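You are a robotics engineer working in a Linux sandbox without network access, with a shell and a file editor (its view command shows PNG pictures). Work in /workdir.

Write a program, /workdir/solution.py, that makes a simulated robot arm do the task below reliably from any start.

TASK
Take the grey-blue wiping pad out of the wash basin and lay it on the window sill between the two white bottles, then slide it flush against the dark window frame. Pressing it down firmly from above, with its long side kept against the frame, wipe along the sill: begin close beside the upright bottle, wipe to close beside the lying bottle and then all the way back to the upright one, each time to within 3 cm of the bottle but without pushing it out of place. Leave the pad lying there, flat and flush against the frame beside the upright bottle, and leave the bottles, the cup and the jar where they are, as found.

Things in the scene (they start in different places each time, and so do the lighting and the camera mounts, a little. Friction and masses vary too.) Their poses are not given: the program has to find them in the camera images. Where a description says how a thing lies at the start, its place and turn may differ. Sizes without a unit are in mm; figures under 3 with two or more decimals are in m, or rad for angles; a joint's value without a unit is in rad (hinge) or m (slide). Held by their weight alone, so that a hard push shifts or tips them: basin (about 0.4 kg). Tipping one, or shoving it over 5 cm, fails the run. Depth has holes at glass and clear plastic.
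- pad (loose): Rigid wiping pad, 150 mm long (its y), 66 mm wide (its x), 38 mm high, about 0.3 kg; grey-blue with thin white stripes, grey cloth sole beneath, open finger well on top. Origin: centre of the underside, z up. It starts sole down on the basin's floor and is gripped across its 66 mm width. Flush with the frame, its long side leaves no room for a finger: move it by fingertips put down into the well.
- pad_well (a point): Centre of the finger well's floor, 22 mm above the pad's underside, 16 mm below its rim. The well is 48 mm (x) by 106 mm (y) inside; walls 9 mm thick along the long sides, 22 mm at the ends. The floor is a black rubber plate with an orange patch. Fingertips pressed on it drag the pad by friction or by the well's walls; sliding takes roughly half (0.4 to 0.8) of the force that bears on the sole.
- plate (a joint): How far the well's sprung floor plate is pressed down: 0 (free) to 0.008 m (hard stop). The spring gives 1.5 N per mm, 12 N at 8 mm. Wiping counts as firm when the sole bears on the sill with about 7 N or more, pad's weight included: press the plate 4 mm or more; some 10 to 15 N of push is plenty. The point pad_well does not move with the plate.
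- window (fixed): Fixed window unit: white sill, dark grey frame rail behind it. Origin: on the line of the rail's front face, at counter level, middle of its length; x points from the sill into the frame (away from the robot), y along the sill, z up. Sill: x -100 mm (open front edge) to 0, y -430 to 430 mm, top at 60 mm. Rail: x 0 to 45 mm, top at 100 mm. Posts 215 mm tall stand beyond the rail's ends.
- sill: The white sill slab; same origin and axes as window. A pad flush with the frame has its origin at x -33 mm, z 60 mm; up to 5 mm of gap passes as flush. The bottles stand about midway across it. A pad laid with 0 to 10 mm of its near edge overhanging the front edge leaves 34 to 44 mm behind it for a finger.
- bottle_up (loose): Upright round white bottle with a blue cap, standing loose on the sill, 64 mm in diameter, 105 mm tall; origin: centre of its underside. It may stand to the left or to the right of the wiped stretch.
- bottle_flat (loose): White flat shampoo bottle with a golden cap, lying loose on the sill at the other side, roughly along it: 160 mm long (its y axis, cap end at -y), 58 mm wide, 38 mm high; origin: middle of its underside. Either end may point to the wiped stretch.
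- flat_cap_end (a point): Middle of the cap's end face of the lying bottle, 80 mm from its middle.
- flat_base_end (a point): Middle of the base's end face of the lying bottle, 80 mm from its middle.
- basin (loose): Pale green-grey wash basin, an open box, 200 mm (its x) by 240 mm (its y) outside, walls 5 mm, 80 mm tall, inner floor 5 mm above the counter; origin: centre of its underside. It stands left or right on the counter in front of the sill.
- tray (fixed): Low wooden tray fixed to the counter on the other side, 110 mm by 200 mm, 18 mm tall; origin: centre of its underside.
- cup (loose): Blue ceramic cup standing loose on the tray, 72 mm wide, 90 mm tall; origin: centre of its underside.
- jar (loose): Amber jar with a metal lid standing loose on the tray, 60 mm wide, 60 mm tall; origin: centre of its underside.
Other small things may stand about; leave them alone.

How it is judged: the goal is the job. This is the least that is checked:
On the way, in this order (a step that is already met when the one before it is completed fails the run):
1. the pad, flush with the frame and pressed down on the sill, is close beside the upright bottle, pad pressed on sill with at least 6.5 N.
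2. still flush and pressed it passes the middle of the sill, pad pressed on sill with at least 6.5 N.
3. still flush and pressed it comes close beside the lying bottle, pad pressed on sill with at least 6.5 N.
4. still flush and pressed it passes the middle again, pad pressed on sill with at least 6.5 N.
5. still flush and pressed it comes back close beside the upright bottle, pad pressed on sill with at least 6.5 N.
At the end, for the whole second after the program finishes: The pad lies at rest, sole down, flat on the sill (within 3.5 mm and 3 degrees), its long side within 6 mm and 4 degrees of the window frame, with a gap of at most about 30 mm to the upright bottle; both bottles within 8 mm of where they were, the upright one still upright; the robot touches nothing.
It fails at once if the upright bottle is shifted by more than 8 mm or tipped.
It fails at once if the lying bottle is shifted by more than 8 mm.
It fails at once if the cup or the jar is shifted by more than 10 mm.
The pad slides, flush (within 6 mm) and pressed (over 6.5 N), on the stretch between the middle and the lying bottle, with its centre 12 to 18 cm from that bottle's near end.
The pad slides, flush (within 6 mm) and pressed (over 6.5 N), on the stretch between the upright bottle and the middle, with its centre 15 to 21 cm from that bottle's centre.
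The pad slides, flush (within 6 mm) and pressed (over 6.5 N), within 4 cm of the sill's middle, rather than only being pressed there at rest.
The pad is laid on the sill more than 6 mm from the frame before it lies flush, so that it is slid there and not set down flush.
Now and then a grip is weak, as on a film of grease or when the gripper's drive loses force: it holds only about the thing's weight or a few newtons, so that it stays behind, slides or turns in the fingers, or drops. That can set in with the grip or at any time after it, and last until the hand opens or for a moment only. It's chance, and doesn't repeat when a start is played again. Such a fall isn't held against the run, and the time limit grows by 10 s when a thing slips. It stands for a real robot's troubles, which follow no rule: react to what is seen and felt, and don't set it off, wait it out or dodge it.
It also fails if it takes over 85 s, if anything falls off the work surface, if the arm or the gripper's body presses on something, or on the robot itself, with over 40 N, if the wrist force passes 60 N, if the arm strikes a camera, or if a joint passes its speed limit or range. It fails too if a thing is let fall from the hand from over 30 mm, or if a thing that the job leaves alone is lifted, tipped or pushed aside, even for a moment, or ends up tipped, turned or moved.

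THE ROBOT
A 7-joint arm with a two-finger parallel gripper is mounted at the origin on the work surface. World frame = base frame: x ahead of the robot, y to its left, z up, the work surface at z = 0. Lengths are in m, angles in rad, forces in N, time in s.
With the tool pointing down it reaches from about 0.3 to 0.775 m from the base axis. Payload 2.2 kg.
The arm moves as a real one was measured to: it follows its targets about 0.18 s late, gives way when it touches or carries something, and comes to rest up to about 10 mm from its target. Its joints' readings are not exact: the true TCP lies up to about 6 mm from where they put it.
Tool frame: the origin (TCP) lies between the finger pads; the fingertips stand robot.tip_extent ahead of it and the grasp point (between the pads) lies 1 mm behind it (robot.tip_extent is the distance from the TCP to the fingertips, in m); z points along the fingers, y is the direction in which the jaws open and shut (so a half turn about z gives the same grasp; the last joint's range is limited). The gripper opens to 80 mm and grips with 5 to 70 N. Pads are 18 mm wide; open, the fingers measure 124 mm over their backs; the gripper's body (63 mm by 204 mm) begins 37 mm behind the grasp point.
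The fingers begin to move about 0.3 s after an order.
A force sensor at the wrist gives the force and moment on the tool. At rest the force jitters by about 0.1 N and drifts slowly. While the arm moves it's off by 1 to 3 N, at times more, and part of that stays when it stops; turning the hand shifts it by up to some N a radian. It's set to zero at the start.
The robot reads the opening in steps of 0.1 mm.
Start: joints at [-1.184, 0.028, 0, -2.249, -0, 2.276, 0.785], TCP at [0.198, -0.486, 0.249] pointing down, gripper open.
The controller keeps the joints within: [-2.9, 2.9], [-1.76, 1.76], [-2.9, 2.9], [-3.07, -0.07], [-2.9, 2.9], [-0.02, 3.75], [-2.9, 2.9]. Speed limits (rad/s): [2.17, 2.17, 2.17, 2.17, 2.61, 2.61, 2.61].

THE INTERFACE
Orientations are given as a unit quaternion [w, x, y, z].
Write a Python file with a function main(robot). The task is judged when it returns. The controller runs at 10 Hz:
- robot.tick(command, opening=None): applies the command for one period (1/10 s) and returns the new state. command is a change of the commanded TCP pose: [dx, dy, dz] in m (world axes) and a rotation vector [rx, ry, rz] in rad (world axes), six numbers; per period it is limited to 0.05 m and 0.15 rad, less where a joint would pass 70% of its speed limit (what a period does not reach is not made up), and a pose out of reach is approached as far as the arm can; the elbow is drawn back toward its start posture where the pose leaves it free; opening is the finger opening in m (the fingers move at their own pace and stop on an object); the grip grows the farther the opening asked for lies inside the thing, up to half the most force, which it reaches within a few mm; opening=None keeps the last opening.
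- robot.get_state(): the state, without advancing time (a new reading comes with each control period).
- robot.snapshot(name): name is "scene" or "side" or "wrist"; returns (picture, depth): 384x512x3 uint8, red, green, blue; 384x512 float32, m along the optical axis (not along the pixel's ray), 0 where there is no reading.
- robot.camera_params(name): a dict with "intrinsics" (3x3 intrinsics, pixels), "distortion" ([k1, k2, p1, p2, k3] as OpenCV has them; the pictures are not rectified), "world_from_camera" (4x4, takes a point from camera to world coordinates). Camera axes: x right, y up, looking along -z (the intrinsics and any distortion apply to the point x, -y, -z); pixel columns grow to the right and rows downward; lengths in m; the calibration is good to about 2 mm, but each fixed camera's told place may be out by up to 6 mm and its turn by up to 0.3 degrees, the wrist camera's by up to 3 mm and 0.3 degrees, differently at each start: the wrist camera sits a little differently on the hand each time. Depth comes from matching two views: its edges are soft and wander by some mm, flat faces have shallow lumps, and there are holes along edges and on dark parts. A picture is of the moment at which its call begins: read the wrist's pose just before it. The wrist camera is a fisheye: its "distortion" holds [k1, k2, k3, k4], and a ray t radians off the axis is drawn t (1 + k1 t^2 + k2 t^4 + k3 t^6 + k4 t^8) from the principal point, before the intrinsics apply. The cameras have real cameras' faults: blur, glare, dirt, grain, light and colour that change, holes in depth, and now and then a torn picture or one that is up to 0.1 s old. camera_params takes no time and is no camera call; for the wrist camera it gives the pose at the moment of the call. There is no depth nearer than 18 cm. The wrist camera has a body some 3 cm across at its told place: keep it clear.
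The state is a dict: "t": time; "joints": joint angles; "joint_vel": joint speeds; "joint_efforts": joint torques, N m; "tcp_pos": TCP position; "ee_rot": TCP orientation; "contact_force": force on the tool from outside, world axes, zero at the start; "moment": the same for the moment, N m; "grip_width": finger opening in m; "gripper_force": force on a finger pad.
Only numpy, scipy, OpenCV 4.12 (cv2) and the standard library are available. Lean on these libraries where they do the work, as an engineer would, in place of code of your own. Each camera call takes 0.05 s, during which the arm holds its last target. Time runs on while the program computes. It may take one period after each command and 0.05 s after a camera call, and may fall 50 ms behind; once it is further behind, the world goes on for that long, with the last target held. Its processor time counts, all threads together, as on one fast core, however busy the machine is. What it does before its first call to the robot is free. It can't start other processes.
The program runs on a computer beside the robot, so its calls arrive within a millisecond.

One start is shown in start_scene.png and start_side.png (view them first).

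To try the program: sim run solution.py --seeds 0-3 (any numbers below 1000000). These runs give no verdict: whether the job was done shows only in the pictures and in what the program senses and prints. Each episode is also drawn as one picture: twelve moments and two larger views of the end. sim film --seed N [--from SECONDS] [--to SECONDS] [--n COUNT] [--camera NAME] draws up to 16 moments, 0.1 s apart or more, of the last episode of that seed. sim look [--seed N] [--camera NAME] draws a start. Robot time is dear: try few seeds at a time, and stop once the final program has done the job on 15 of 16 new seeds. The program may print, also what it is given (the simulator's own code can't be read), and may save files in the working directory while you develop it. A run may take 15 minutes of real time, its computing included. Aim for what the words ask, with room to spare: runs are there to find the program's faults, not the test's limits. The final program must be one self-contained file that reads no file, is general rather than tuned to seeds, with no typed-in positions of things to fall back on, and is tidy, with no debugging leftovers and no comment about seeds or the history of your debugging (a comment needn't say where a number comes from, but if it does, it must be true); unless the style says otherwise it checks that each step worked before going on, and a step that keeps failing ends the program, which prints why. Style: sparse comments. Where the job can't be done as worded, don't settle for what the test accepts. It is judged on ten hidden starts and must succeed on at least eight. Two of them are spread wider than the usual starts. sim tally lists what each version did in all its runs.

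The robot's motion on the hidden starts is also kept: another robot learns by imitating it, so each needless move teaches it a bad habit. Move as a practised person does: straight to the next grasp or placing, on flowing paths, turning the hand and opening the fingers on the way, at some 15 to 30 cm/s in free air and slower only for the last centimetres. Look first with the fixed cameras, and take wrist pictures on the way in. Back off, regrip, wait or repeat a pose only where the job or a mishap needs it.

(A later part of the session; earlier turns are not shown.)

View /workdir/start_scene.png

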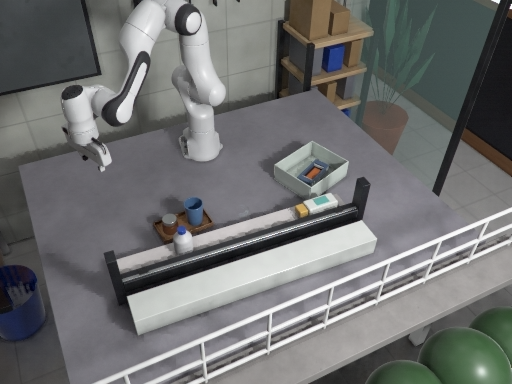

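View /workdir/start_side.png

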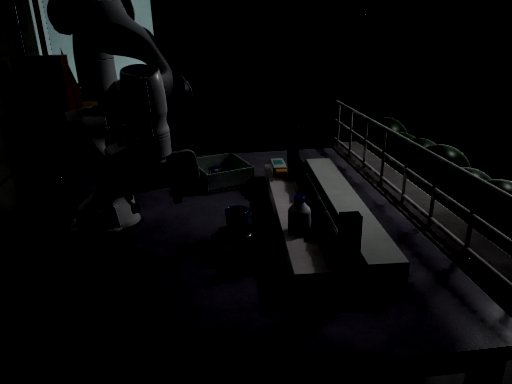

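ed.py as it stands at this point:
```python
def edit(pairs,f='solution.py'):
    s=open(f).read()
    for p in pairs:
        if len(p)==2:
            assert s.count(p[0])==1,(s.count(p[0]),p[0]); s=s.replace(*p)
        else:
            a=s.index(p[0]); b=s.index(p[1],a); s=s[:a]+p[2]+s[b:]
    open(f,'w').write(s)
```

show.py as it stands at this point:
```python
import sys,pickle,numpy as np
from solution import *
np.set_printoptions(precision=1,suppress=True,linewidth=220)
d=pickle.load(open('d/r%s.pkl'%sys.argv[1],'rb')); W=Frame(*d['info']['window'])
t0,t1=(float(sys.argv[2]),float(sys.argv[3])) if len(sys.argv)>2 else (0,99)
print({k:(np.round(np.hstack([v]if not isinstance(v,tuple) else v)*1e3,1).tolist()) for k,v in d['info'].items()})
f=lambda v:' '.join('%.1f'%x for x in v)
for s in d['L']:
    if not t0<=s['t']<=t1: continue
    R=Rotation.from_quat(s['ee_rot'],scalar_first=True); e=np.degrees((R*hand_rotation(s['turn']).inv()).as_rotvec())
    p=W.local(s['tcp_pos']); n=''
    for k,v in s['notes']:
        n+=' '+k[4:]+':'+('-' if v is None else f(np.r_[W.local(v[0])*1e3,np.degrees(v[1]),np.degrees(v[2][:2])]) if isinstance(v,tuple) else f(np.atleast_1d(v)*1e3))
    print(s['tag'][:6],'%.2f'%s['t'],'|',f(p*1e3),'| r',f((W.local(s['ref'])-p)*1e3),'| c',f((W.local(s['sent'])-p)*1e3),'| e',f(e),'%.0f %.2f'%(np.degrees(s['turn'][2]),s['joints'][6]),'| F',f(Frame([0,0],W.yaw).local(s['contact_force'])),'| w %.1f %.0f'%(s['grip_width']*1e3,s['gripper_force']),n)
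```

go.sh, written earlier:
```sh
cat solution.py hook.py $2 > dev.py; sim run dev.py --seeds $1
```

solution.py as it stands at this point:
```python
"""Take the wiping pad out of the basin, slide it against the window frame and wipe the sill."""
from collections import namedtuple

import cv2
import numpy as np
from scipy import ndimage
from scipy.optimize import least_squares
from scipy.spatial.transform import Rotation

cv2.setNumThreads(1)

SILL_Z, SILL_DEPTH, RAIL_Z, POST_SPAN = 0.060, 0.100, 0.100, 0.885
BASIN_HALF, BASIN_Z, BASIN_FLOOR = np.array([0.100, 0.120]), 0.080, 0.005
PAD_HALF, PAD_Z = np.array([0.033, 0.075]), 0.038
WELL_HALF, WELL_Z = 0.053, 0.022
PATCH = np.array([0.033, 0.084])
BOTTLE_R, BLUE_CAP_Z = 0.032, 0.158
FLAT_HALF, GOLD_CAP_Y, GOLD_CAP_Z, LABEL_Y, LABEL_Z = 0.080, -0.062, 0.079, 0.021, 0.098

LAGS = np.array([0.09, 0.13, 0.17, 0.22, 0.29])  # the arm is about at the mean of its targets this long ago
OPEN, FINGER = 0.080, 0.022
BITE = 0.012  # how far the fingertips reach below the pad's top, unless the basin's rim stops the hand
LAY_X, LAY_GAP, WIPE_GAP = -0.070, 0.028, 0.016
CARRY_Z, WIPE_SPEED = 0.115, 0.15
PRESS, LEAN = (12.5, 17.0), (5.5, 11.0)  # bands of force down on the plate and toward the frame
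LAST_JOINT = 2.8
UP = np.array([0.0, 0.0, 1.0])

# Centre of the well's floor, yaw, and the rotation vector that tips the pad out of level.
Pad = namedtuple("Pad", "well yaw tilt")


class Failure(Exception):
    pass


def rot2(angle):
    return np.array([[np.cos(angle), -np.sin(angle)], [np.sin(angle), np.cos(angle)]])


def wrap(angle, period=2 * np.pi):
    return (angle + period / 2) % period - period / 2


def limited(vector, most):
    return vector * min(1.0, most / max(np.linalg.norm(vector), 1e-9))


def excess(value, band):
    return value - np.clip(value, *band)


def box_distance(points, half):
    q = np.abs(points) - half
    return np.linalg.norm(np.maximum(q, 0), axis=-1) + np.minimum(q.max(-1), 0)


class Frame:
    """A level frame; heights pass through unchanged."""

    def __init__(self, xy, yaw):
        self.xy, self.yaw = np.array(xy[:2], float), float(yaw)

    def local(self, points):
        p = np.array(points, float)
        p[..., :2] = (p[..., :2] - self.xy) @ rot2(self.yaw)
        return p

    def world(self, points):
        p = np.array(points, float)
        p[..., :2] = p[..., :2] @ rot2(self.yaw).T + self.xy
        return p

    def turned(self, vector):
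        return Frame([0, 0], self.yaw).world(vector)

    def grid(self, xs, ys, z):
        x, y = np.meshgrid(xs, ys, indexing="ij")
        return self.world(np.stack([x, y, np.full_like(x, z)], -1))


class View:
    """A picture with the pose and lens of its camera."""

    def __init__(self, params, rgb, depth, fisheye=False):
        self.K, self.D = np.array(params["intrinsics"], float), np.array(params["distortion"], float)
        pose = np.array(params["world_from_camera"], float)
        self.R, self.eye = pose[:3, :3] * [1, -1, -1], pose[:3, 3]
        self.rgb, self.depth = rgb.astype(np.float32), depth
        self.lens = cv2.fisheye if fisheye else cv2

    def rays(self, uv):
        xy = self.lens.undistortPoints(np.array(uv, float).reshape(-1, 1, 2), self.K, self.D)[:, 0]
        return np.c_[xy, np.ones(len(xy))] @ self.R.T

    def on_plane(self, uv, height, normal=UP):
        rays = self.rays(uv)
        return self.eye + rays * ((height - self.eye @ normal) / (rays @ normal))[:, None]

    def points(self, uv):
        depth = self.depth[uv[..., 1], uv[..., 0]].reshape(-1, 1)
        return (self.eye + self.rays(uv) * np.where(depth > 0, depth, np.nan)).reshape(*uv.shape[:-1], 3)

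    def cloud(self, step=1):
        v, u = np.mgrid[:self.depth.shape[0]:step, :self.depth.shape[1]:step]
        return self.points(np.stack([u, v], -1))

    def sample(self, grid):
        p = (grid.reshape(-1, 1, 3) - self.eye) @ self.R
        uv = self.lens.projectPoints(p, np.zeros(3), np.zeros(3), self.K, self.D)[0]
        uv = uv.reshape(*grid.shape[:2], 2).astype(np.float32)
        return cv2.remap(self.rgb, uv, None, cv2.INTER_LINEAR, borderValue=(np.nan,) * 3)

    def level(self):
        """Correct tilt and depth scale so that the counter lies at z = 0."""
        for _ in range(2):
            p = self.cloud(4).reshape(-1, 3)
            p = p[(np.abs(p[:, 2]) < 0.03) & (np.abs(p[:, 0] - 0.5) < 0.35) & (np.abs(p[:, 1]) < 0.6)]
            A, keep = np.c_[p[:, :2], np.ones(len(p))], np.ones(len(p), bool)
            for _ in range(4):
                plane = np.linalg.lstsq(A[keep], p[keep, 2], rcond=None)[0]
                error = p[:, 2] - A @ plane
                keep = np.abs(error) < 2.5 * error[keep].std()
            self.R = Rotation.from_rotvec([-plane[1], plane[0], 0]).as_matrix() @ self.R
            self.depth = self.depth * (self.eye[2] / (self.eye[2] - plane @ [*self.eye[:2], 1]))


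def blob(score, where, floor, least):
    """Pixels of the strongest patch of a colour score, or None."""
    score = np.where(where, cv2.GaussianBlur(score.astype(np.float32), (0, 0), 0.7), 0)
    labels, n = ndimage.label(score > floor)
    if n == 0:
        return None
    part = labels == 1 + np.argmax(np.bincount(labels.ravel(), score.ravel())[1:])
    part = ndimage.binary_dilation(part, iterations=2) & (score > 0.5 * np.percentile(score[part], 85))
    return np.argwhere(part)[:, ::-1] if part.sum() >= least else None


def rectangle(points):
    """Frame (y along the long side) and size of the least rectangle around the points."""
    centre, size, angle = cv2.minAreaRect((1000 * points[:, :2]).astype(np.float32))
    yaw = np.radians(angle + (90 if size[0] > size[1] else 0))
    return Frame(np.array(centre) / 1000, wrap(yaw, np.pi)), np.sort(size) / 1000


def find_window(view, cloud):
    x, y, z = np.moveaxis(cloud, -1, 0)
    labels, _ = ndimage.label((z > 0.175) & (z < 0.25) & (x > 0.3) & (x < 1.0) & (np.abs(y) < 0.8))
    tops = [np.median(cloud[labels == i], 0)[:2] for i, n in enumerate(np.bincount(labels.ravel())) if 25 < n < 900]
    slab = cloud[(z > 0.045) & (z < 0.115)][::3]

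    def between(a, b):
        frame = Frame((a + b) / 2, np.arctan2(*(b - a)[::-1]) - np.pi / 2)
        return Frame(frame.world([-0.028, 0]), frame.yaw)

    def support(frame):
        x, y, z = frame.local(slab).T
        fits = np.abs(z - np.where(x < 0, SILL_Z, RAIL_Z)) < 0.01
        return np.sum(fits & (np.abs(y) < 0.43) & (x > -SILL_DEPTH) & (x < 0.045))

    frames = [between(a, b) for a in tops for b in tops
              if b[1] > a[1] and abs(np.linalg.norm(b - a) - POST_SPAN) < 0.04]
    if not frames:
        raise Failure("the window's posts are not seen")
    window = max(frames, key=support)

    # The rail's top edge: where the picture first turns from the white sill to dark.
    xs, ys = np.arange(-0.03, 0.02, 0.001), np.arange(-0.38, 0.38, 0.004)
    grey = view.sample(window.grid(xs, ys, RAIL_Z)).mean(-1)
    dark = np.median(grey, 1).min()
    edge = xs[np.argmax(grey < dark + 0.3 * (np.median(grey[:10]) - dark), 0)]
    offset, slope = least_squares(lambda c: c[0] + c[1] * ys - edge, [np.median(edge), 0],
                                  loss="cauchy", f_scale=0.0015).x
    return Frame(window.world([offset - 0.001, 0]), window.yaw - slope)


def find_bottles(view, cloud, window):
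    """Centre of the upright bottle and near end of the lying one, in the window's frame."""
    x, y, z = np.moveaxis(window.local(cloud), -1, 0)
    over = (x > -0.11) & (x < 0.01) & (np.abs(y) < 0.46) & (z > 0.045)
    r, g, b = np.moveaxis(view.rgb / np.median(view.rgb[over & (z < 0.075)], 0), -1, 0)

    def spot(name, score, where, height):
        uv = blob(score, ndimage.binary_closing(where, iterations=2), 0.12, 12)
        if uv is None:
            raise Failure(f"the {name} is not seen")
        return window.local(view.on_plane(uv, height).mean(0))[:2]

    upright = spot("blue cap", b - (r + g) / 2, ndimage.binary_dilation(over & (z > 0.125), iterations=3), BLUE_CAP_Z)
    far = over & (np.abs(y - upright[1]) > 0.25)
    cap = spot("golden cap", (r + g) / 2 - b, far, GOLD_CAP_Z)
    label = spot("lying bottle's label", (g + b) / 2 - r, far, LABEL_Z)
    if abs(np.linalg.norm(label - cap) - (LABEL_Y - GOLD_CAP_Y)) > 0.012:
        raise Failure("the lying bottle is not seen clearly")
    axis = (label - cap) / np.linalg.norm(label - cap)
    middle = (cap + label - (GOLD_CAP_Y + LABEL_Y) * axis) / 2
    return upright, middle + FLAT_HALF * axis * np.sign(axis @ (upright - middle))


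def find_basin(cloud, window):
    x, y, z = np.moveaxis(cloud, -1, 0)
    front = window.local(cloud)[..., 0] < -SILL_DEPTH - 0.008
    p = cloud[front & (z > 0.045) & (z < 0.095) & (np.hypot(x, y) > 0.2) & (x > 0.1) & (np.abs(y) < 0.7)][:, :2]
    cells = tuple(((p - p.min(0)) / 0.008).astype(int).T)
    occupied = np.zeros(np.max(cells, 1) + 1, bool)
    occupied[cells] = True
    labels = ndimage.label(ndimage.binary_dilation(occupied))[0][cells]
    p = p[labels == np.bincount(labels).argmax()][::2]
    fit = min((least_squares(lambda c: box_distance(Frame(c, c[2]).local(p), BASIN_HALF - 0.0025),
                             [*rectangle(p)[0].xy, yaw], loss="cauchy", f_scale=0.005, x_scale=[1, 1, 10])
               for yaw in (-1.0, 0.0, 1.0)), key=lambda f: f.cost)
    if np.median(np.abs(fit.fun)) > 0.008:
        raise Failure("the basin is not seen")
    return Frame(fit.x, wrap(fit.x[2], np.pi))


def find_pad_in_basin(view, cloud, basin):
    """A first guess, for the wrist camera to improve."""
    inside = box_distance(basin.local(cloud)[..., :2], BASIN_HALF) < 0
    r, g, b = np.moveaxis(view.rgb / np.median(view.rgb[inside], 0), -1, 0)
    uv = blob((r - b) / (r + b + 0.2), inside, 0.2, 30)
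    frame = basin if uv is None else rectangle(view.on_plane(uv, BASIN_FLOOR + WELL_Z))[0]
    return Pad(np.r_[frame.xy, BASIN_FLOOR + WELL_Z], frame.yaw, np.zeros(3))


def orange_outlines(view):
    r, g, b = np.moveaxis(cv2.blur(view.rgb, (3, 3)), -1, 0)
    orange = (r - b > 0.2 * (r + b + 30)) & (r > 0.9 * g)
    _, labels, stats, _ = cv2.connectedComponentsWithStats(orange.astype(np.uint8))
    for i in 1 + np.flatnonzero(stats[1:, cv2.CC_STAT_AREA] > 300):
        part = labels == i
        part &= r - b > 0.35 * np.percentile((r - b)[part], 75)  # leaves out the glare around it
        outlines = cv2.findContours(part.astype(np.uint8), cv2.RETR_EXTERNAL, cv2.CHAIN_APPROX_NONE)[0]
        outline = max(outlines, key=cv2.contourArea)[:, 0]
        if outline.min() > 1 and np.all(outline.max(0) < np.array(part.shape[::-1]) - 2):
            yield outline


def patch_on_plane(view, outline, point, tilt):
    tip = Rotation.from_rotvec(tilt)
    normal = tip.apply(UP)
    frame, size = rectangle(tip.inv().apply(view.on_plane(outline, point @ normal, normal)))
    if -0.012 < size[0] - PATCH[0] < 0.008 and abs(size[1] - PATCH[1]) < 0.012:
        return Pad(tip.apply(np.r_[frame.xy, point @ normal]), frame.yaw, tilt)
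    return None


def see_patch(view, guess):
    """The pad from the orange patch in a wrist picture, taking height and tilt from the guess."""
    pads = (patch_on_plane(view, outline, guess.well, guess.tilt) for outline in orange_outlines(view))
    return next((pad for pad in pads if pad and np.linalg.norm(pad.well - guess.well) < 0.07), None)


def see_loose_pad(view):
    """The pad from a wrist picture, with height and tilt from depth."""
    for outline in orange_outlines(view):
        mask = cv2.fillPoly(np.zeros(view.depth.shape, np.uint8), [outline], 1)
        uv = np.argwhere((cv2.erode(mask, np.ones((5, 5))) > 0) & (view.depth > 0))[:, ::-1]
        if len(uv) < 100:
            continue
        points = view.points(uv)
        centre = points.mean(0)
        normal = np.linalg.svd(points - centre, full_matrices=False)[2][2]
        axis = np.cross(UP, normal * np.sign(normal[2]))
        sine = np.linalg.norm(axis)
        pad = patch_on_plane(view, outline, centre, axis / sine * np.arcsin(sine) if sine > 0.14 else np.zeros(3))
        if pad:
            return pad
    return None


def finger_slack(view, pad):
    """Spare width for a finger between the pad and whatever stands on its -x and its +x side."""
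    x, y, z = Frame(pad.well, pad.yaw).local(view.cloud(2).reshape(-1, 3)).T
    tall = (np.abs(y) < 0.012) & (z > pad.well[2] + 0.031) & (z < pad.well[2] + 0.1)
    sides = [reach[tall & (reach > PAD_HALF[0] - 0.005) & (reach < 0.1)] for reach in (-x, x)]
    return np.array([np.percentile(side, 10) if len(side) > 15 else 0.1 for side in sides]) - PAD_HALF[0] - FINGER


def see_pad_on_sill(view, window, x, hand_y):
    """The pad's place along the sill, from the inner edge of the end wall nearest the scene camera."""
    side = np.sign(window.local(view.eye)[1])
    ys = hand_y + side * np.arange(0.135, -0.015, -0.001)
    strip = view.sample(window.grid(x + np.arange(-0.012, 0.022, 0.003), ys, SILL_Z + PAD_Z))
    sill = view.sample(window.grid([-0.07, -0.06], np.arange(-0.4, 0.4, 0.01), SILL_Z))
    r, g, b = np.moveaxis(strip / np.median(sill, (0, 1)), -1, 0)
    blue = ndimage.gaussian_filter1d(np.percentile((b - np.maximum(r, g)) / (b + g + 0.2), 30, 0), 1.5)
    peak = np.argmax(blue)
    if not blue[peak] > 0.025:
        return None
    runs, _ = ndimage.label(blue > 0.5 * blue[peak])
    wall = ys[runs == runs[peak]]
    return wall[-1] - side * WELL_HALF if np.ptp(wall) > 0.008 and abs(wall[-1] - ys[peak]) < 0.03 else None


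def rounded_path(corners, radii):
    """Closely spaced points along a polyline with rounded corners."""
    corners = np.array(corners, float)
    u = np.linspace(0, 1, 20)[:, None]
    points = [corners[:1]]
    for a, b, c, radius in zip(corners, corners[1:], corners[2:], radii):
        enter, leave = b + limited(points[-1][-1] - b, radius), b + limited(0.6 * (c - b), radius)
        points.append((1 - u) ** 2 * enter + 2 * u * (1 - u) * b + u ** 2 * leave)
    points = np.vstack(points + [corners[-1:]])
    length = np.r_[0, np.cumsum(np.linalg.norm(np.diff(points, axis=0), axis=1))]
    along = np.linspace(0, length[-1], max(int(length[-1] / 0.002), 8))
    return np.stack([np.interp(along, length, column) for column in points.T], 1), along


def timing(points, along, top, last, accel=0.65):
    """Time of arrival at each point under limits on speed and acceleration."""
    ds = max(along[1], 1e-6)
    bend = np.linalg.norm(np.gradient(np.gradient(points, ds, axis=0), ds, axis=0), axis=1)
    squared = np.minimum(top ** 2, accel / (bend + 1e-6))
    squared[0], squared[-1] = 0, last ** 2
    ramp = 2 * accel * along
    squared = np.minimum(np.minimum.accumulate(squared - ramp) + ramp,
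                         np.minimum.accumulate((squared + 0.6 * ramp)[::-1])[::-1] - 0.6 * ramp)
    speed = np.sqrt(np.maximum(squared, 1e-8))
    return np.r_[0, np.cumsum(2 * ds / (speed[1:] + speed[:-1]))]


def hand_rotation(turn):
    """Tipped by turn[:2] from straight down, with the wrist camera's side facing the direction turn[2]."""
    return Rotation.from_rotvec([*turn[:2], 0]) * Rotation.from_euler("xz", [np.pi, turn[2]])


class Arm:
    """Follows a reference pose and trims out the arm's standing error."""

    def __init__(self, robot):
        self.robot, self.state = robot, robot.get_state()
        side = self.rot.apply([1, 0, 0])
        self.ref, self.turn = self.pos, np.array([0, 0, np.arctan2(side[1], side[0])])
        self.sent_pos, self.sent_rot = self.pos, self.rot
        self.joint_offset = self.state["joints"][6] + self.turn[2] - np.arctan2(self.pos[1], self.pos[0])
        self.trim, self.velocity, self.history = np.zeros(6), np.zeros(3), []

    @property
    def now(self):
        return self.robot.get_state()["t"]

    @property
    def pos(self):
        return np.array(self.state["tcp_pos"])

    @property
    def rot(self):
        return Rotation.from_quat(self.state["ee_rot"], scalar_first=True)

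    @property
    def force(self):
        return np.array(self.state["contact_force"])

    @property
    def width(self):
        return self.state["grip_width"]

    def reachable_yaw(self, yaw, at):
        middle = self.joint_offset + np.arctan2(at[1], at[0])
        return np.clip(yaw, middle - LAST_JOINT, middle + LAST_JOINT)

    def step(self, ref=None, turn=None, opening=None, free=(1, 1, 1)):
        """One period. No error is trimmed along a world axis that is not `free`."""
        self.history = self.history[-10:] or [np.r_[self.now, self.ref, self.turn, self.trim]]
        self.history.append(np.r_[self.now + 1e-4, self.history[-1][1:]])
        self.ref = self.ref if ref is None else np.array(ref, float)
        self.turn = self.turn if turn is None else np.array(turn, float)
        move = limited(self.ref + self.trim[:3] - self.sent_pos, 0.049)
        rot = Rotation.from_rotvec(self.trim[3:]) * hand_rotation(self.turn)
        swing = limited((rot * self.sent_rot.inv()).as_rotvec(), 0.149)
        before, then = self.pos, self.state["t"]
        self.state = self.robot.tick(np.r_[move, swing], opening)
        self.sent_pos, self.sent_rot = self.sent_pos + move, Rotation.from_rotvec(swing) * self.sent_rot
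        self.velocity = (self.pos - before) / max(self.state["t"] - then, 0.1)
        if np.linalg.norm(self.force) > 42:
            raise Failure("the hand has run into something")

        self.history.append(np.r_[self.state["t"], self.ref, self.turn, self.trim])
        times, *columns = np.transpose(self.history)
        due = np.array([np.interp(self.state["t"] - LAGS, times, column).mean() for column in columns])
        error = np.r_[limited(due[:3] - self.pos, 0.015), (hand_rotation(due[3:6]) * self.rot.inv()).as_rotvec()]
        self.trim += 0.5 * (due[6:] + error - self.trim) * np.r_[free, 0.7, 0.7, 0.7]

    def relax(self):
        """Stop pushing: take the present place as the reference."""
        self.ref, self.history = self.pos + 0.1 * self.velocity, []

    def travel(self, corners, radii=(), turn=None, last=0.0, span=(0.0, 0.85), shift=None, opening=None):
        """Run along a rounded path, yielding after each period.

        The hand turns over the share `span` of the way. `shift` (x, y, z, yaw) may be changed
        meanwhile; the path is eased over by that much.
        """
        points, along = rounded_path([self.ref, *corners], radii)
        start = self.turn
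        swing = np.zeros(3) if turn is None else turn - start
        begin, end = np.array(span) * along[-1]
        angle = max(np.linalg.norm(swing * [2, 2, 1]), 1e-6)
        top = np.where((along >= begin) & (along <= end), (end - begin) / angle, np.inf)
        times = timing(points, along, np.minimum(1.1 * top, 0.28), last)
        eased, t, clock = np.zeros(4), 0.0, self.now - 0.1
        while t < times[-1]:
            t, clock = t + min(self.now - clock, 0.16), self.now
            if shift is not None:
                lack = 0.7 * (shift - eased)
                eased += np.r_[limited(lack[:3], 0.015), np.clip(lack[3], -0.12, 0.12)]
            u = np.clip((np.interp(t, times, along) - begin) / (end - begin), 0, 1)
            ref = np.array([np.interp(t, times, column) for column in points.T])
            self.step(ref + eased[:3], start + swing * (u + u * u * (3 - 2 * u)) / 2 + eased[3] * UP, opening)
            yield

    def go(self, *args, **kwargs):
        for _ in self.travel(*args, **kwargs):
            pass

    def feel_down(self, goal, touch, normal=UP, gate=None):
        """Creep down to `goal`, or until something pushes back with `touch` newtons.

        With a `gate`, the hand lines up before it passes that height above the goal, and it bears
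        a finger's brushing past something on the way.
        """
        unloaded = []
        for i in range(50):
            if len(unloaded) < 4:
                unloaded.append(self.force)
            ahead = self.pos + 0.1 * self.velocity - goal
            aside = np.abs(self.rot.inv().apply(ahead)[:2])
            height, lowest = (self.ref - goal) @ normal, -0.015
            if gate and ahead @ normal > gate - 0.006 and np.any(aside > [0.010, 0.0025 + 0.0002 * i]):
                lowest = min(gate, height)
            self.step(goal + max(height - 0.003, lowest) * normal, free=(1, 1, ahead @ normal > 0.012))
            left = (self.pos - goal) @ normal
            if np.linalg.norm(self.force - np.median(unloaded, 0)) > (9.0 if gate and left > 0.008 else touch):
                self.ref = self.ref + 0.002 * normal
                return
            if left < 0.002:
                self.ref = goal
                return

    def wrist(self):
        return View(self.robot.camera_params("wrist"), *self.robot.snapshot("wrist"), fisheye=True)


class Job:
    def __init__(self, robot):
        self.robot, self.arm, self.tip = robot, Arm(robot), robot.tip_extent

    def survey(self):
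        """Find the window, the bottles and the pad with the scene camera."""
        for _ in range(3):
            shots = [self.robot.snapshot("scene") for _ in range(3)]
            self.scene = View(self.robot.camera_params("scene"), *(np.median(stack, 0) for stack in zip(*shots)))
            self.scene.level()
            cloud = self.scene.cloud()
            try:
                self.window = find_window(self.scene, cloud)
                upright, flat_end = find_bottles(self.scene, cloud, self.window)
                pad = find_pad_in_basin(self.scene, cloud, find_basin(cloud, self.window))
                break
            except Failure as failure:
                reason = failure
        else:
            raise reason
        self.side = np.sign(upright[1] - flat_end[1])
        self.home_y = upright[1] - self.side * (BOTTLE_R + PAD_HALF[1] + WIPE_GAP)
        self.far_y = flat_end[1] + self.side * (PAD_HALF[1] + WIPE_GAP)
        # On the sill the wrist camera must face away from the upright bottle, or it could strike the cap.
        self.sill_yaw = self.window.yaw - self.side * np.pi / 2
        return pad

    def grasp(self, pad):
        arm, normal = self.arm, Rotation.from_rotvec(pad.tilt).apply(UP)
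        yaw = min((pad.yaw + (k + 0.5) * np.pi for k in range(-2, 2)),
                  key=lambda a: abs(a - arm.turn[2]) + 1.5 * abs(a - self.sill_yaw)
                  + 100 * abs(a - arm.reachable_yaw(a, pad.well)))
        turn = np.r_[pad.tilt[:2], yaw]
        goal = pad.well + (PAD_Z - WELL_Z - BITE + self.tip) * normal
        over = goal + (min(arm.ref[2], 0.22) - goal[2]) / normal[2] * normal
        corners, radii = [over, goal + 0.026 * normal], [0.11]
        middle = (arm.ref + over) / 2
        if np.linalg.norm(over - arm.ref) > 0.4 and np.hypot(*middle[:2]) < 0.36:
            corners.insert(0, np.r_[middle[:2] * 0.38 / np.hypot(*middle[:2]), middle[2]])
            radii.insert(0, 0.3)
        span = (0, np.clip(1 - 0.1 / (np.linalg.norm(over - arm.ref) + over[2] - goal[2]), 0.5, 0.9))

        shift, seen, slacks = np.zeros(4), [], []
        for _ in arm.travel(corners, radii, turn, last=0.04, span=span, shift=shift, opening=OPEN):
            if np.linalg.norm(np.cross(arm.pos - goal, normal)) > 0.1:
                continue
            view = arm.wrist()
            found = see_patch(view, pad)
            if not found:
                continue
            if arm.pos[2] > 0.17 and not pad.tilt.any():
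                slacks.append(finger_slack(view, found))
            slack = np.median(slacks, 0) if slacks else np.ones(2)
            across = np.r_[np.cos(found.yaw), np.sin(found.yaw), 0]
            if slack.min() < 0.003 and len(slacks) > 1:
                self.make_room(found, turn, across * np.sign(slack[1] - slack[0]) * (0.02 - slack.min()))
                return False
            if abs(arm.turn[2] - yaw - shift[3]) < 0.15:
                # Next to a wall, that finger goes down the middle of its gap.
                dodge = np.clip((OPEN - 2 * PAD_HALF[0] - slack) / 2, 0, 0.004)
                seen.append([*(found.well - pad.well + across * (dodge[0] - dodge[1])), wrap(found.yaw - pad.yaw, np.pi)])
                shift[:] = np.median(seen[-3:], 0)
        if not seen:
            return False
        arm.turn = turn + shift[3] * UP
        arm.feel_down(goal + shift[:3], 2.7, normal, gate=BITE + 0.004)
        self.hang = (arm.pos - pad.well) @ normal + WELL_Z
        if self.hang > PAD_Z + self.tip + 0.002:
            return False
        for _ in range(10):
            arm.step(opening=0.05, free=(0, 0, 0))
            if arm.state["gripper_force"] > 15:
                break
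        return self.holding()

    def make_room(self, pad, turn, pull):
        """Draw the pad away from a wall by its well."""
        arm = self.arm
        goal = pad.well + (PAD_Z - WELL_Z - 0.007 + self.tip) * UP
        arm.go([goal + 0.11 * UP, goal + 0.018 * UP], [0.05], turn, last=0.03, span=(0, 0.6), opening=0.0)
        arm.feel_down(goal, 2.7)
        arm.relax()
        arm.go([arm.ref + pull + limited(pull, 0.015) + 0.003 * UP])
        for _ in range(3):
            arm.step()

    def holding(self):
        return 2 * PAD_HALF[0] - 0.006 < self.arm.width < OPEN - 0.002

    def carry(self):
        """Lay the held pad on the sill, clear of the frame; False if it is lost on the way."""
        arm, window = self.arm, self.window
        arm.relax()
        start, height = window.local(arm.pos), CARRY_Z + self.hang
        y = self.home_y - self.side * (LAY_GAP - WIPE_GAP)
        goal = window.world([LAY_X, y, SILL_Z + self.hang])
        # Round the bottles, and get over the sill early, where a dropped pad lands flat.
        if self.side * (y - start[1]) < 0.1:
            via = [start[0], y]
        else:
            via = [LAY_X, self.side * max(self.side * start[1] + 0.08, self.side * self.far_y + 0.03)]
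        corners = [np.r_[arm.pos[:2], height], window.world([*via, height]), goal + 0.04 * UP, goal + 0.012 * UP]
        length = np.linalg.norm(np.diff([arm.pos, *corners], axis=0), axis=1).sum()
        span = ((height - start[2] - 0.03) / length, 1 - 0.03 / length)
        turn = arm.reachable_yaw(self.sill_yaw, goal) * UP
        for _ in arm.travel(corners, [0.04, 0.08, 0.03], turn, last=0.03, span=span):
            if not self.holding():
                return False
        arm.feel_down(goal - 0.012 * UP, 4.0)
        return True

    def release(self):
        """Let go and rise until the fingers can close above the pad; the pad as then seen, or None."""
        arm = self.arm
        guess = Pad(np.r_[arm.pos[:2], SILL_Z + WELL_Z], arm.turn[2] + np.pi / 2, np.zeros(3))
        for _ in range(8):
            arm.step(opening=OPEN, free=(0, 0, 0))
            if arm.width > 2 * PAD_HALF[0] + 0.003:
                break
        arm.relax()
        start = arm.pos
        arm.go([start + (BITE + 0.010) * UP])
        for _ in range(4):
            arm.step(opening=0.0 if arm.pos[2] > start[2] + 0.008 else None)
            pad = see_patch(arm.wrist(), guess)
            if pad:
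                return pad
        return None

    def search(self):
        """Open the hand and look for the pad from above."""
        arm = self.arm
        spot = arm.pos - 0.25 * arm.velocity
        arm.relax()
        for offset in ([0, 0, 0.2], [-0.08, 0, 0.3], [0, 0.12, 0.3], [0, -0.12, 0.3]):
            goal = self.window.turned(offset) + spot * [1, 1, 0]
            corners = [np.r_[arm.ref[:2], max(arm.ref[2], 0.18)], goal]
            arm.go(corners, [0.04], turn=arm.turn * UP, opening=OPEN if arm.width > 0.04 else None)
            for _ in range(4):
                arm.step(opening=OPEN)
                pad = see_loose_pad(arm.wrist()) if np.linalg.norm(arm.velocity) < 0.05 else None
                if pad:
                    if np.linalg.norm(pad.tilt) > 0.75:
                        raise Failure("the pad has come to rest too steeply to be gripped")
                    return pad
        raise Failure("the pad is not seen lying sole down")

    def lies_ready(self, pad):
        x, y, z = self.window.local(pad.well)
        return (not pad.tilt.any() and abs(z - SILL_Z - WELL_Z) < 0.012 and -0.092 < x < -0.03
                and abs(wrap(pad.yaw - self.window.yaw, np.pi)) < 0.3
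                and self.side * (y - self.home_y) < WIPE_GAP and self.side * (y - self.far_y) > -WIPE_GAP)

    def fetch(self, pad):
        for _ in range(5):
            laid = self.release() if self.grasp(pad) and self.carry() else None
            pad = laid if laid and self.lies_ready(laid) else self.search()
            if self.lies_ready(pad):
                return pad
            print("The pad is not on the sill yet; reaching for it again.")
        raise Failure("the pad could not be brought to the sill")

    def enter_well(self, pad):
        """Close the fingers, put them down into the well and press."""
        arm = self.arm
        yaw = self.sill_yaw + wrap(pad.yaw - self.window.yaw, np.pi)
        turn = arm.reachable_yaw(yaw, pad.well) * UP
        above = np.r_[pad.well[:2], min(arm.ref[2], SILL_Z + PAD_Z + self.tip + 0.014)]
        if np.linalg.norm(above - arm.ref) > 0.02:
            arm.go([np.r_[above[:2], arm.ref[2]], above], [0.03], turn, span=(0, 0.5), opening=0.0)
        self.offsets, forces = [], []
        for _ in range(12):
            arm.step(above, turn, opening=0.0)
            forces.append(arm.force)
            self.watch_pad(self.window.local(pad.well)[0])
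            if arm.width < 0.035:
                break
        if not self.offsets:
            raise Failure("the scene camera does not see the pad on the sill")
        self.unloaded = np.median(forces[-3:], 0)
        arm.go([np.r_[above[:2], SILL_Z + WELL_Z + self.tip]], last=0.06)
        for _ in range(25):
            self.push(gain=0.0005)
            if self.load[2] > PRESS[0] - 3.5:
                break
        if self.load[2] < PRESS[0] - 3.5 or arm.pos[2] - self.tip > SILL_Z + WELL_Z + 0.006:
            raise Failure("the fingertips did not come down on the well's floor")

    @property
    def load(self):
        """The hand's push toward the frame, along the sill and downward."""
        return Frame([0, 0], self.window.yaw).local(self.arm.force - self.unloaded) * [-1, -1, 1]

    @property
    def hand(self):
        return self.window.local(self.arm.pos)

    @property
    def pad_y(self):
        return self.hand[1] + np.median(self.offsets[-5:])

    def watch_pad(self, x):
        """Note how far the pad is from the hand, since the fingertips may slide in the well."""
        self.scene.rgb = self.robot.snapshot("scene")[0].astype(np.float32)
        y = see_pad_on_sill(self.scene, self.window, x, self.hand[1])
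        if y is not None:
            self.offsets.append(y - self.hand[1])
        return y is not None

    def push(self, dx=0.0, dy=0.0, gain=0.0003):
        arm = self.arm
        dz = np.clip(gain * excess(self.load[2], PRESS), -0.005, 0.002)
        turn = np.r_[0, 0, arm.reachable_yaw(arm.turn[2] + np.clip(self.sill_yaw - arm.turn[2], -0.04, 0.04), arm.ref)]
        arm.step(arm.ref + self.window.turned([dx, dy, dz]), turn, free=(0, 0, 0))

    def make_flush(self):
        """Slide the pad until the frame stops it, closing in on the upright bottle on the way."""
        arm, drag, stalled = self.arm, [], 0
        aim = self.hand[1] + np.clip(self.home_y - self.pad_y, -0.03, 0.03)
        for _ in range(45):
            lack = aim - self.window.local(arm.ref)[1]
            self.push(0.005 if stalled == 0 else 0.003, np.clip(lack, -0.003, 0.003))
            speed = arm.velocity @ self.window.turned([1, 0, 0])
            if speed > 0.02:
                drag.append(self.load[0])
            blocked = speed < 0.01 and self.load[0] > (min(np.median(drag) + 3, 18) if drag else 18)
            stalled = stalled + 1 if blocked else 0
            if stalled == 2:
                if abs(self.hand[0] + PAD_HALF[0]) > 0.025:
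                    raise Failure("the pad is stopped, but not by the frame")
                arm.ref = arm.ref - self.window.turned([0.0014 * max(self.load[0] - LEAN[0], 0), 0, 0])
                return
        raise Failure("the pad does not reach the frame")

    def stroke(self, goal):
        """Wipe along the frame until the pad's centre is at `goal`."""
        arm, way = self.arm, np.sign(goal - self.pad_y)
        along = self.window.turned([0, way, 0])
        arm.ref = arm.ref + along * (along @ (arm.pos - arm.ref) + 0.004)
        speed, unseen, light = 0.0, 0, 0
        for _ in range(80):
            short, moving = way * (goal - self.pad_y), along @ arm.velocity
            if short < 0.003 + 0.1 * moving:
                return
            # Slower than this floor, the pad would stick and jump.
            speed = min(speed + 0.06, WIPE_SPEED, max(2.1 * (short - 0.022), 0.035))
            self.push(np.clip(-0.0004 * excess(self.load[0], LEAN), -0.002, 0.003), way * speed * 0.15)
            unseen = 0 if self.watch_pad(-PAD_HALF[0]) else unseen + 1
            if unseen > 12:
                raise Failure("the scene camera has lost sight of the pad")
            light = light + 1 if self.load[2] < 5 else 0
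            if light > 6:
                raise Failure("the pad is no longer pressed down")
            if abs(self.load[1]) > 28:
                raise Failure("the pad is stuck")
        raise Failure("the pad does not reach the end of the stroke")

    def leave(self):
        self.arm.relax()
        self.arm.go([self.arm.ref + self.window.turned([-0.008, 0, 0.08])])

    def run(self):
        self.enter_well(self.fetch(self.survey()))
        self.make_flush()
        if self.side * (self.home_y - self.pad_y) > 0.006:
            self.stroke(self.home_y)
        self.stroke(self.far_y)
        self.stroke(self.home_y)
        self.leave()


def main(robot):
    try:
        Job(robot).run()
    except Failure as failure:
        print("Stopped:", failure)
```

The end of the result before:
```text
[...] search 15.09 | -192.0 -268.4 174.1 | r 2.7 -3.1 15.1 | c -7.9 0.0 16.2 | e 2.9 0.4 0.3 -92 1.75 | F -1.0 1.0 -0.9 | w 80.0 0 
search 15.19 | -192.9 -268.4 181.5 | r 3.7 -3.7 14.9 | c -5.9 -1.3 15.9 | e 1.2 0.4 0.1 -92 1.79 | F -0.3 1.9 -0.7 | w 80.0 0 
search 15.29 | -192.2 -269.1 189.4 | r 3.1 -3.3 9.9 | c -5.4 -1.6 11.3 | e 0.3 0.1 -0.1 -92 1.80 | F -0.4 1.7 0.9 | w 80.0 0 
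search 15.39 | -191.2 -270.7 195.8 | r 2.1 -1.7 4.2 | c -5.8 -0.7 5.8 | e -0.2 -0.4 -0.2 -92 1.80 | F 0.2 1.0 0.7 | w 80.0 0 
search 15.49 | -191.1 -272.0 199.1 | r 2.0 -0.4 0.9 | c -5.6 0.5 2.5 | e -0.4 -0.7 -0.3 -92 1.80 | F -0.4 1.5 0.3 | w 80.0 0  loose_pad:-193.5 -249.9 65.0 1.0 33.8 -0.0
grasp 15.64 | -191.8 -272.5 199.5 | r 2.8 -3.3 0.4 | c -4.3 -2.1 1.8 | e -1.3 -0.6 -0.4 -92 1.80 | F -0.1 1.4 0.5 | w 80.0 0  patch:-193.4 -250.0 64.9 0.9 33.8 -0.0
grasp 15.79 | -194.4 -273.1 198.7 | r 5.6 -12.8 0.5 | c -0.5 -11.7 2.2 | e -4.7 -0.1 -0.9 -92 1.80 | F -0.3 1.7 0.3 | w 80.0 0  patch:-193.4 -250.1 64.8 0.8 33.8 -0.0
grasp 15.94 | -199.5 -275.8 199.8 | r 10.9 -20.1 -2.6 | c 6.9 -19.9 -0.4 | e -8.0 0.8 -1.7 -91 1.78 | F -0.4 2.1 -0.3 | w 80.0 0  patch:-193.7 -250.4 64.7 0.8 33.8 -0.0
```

```bash
cd /workdir && python3 - <<'E'
from ed import edit
edit([
("        corners, radii = [over, goal + 0.026 * normal], [0.11]\n","        gate = BITE + (0.016 if pad.tilt.any() else 0.004)\n        corners, radii = [over, goal + (gate + 0.010) * normal], [0.11]\n"),
("2.7, normal, gate=BITE + 0.004)","2.7, normal, gate)"),
])
E
(echo "_K=9"; cat drop.py after.py summ.py) > x.py; bash go.sh 4 x.py
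```

```text
seed 4: stopped at 29.02 s: the program stopped with an error, or used up its computing time (29.02 s, 0.17 s of it while the program computed)
  peaks (forces smoothed over 0.04 s; joint_speed as a share of its limit): {'wrist_N': 12.54, 'joint_speed': 0.6}
  printed:
    Traceback (most recent call last):
      File "/workdir/dev.py", line 752, in main
        if '_after' in globals(): _after(_J[0])
                                  ~~~~~~^^^^^^^
      File "/workdir/dev.py", line 795, in _after
        _summ(); _a0(j)
                 ~~~^^^
      File "/workdir/dev.py", line 780, in _after
        c=W.local(V.on_plane(uv,.159).mean(0)); pl=W.local(p.well)
                                                           ^^^^^^
    AttributeError: 'NoneType' object has no attribute 'well'
    DROP order at 4.7167
    The pad is not on the sill yet; reaching for it again.
    The pad is not on the sill yet; reaching for it again.
    The pad is not on the sill yet; reaching for it again.
    The pad is not on the sill yet; reaching for it again.
    The pad is not on the sill yet; reaching for it again.
    Stopped: the pad could not be brought to the sill
      grip min 0 hang 50.4 {'grasp': 14.4, 'carry': 1.4, 'searc': 7.5}
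    REST []
    d/r5575.pkl
seed 4 drawn, picture: /workdir/pics/film_49_4.png
1 run
```

```bash
cd /workdir && python3 show.py 5575 7.9 11.6 | cut -c1-200; python3 - <<'E'
import pickle,cv2,numpy as np
d=pickle.load(open('d/r5575.pkl','rb'))
P=[p for p in d['P'] if p[0]=='wrist' and 6<p[1]['t']<9]
ims=[cv2.imdecode(p[3],1)[...,::-1] for p in (P[0],P[len(P)//2],P[-2],P[-1])]
cv2.imwrite('d/t.png',np.vstack([np.hstack(ims[:2]),np.hstack(ims[2:])]))
E
sim film --seed 4 --from 8.2 --to 9.8 --n 4 --camera wrist
```

```text
{'tip': [8.0], 'window': [641.7, -38.8, -66.4], 'side': [1000.0], 'home_y': [142.0], 'far_y': [-86.9], 'sill_yaw': [-1637.2], 'hang': [50.4]}
grasp 7.92 | -182.4 -327.8 153.0 | r -2.0 19.9 -24.2 | c 9.5 14.2 -26.4 | e -0.0 0.8 0.6 -95 1.42 | F -0.1 1.0 -0.2 | w 80.0 0  patch:-183.7 -263.7 64.9 -5.4 34.1 -3.3
grasp 8.07 | -177.2 -318.5 136.1 | r -7.3 21.1 -22.5 | c 3.4 16.6 -23.4 | e 1.0 0.3 1.2 -95 1.41 | F -0.3 -0.5 -1.0 | w 80.0 0  patch:-183.3 -263.2 65.2 -4.8 34.1 -3.3
grasp 8.22 | -173.8 -307.5 119.7 | r -10.6 15.6 -13.5 | c -3.0 13.0 -14.9 | e 1.3 0.0 1.2 -95 1.40 | F -0.2 0.5 -1.0 | w 80.0 0  patch:-183.0 -262.6 65.6 -4.4 34.1 -3.3
grasp 8.37 | -175.0 -299.1 108.3 | r -9.0 9.4 -4.2 | c -5.0 8.8 -5.8 | e 1.3 0.3 0.6 -95 1.40 | F -0.9 1.2 -1.0 | w 80.0 0 
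grasp 8.47 | -176.3 -295.7 103.4 | r -7.7 7.8 -1.8 | c -6.0 8.4 -2.9 | e 1.1 0.1 0.6 -95 1.40 | F -1.1 1.1 -0.6 | w 80.0 0 
grasp 8.57 | -177.6 -293.1 99.2 | r -6.3 6.8 -0.1 | c -6.3 8.3 -0.1 | e 0.9 0.1 0.5 -95 1.39 | F -1.0 0.4 -1.3 | w 80.0 0 
grasp 8.67 | -179.1 -290.4 96.3 | r -4.8 4.8 2.0 | c -6.2 7.0 3.5 | e 0.7 0.1 0.4 -95 1.39 | F 0.0 0.7 -1.0 | w 80.0 0 
grasp 8.77 | -180.4 -288.1 95.2 | r -3.5 4.1 0.6 | c -5.8 7.0 3.4 | e 0.5 0.1 0.3 -95 1.39 | F -0.2 0.8 -1.0 | w 80.0 0 
grasp 8.87 | -181.4 -286.0 95.2 | r -2.4 3.7 -1.9 | c -5.4 6.8 1.8 | e 0.3 0.0 0.3 -95 1.39 | F -0.5 0.4 -0.6 | w 80.0 0 
grasp 8.97 | -182.2 -283.9 94.9 | r -1.5 3.3 -4.1 | c -5.0 6.5 -0.3 | e 0.1 -0.0 0.3 -95 1.39 | F 0.2 0.7 -0.6 | w 80.0 0 
grasp 9.07 | -182.9 -281.7 93.8 | r -0.8 2.8 -5.5 | c -4.6 5.9 -2.0 | e -0.0 -0.1 0.2 -95 1.39 | F -0.4 0.7 -0.3 | w 80.0 0 
grasp 9.17 | -183.6 -279.7 91.7 | r -0.1 2.4 -5.9 | c -3.9 5.4 -2.9 | e -0.1 -0.0 0.2 -95 1.39 | F -0.7 0.5 0.2 | w 80.0 0 
grasp 9.27 | -183.8 -278.5 90.0 | r 0.2 2.9 -6.6 | c -3.6 5.7 -4.0 | e -0.2 -0.1 0.0 -95 1.39 | F -0.7 -1.0 2.7 | w 80.0 2 
grasp 9.37 | -183.7 -278.6 89.7 | r 0.1 4.7 -8.8 | c -3.6 7.6 -6.9 | e -0.3 -0.2 -0.1 -95 1.39 | F -1.3 -0.8 3.6 | w 80.0 2 
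grasp 9.47 | -183.7 -278.4 89.4 | r 0.1 6.2 -10.9 | c -3.6 10.0 -10.7 | e -0.3 -0.3 -0.2 -95 1.39 | F -1.7 -1.4 5.7 | w 80.0 3 
grasp 9.57 | -183.6 -278.2 89.0 | r 0.1 7.7 -13.0 | c -3.6 12.6 -14.9 | e -0.3 -0.5 -0.2 -95 1.39 | F -2.6 -2.5 8.3 | w 79.9 4 
search 9.67 | -183.6 -278.2 88.8 | r 0.0 0.1 3.1 | c -3.7 6.5 -1.4 | e 0.3 -0.6 -0.3 -95 1.39 | F -2.2 -2.2 7.2 | w 79.9 4 
search 9.77 | -183.6 -278.3 89.6 | r 0.0 0.3 10.6 | c -3.7 6.7 6.0 | e 2.3 -0.9 -0.3 -95 1.39 | F -1.4 -1.0 1.2 | w 80.0 1 
search 9.87 | -183.2 -277.9 90.9 | r -0.4 -0.1 18.0 | c -4.1 6.4 13.6 | e 4.8 -1.4 -0.3 -95 1.39 | F -0.9 0.1 -0.9 | w 80.0 0 
search 9.97 | -181.9 -277.5 94.1 | r -1.7 -0.5 23.4 | c -5.6 5.9 20.8 | e 6.8 -2.1 -0.0 -95 1.39 | F -0.7 -0.5 -1.4 | w 80.0 0 
search 10.07 | -180.5 -277.9 100.9 | r -3.0 -0.2 25.4 | c -7.7 6.0 25.8 | e 8.0 -2.4 0.4 -95 1.41 | F -1.0 -0.2 -1.7 | w 80.0 0 
search 10.17 | -178.8 -277.7 111.4 | r -4.7 -0.3 23.6 | c -10.5 5.9 26.9 | e 8.4 -2.2 0.7 -95 1.45 | F -0.2 0.3 -0.6 | w 80.0 0 
search 10.27 | -177.8 -277.1 124.0 | r -5.8 -0.9 19.7 | c -13.1 5.2 24.4 | e 8.3 -1.8 0.9 -95 1.50 | F -0.1 1.3 -1.2 | w 80.0 0 
search 10.37 | -177.9 -276.3 136.9 | r -5.6 -1.8 15.6 | c -14.7 4.0 20.4 | e 7.8 -1.3 1.0 -95 1.55 | F -0.3 1.1 -1.0 | w 80.0 0 
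search 10.47 | -179.4 -275.6 148.3 | r -4.2 -2.5 12.8 | c -14.6 2.6 16.8 | e 7.0 -0.9 0.9 -95 1.62 | F -0.1 0.7 -0.1 | w 80.0 0 
search 10.57 | -181.8 -275.3 157.8 | r -1.8 -2.8 12.1 | c -12.9 1.5 14.8 | e 6.1 -0.4 0.7 -95 1.68 | F 0.0 1.1 -0.0 | w 80.0 0 
search 10.67 | -184.2 -275.5 165.7 | r 0.6 -2.7 12.9 | c -10.5 0.8 14.7 | e 5.0 -0.1 0.5 -95 1.74 | F -0.8 1.0 0.5 | w 80.0 0 
search 10.77 | -186.0 -275.8 173.0 | r 2.3 -2.5 15.2 | c -8.1 0.4 16.5 | e 3.2 0.2 0.3 -95 1.79 | F -0.3 0.8 -0.5 | w 80.0 0 
search 10.87 | -186.8 -275.6 180.6 | r 3.1 -2.9 15.2 | c -6.3 -0.6 16.5 | e 1.3 0.3 0.1 -95 1.83 | F -1.0 2.0 -0.1 | w 80.0 0 
search 10.97 | -186.2 -276.0 188.7 | r 2.5 -2.7 10.3 | c -6.0 -1.1 11.9 | e 0.4 0.0 -0.1 -95 1.84 | F 0.1 2.0 0.8 | w 80.0 0 
search 11.07 | -185.3 -277.2 195.5 | r 1.5 -1.5 4.5 | c -6.5 -0.5 6.2 | e -0.2 -0.4 -0.2 -95 1.85 | F -0.4 2.3 1.0 | w 80.0 0 
search 11.17 | -185.2 -278.4 199.2 | r 1.5 -0.3 0.8 | c -6.4 0.7 2.4 | e -0.4 -0.7 -0.3 -95 1.85 | F -0.5 1.5 0.7 | w 80.0 0  loose_pad:-180.3 -262.8 65.2 -4.4 34.0 -3.2
grasp 11.32 | -186.1 -279.0 199.8 | r 2.4 -2.9 0.1 | c -5.1 -1.8 1.4 | e -1.3 -0.5 -0.4 -95 1.85 | F -0.5 1.8 -0.0 | w 80.0 0  patch:-180.3 -263.1 65.1 -4.5 34.0 -3.2
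grasp 11.47 | -188.6 -279.8 199.0 | r 5.0 -12.0 0.3 | c -1.5 -10.8 1.8 | e -4.8 0.3 -0.6 -95 1.85 | F 0.3 2.0 0.2 | w 80.0 0  patch:-181.2 -262.9 65.1 -4.7 34.0 -3.2
picture: /workdir/pics/part_1_4.png
```

View /workdir/pics/part_1_4.png

View /workdir/d/t.png

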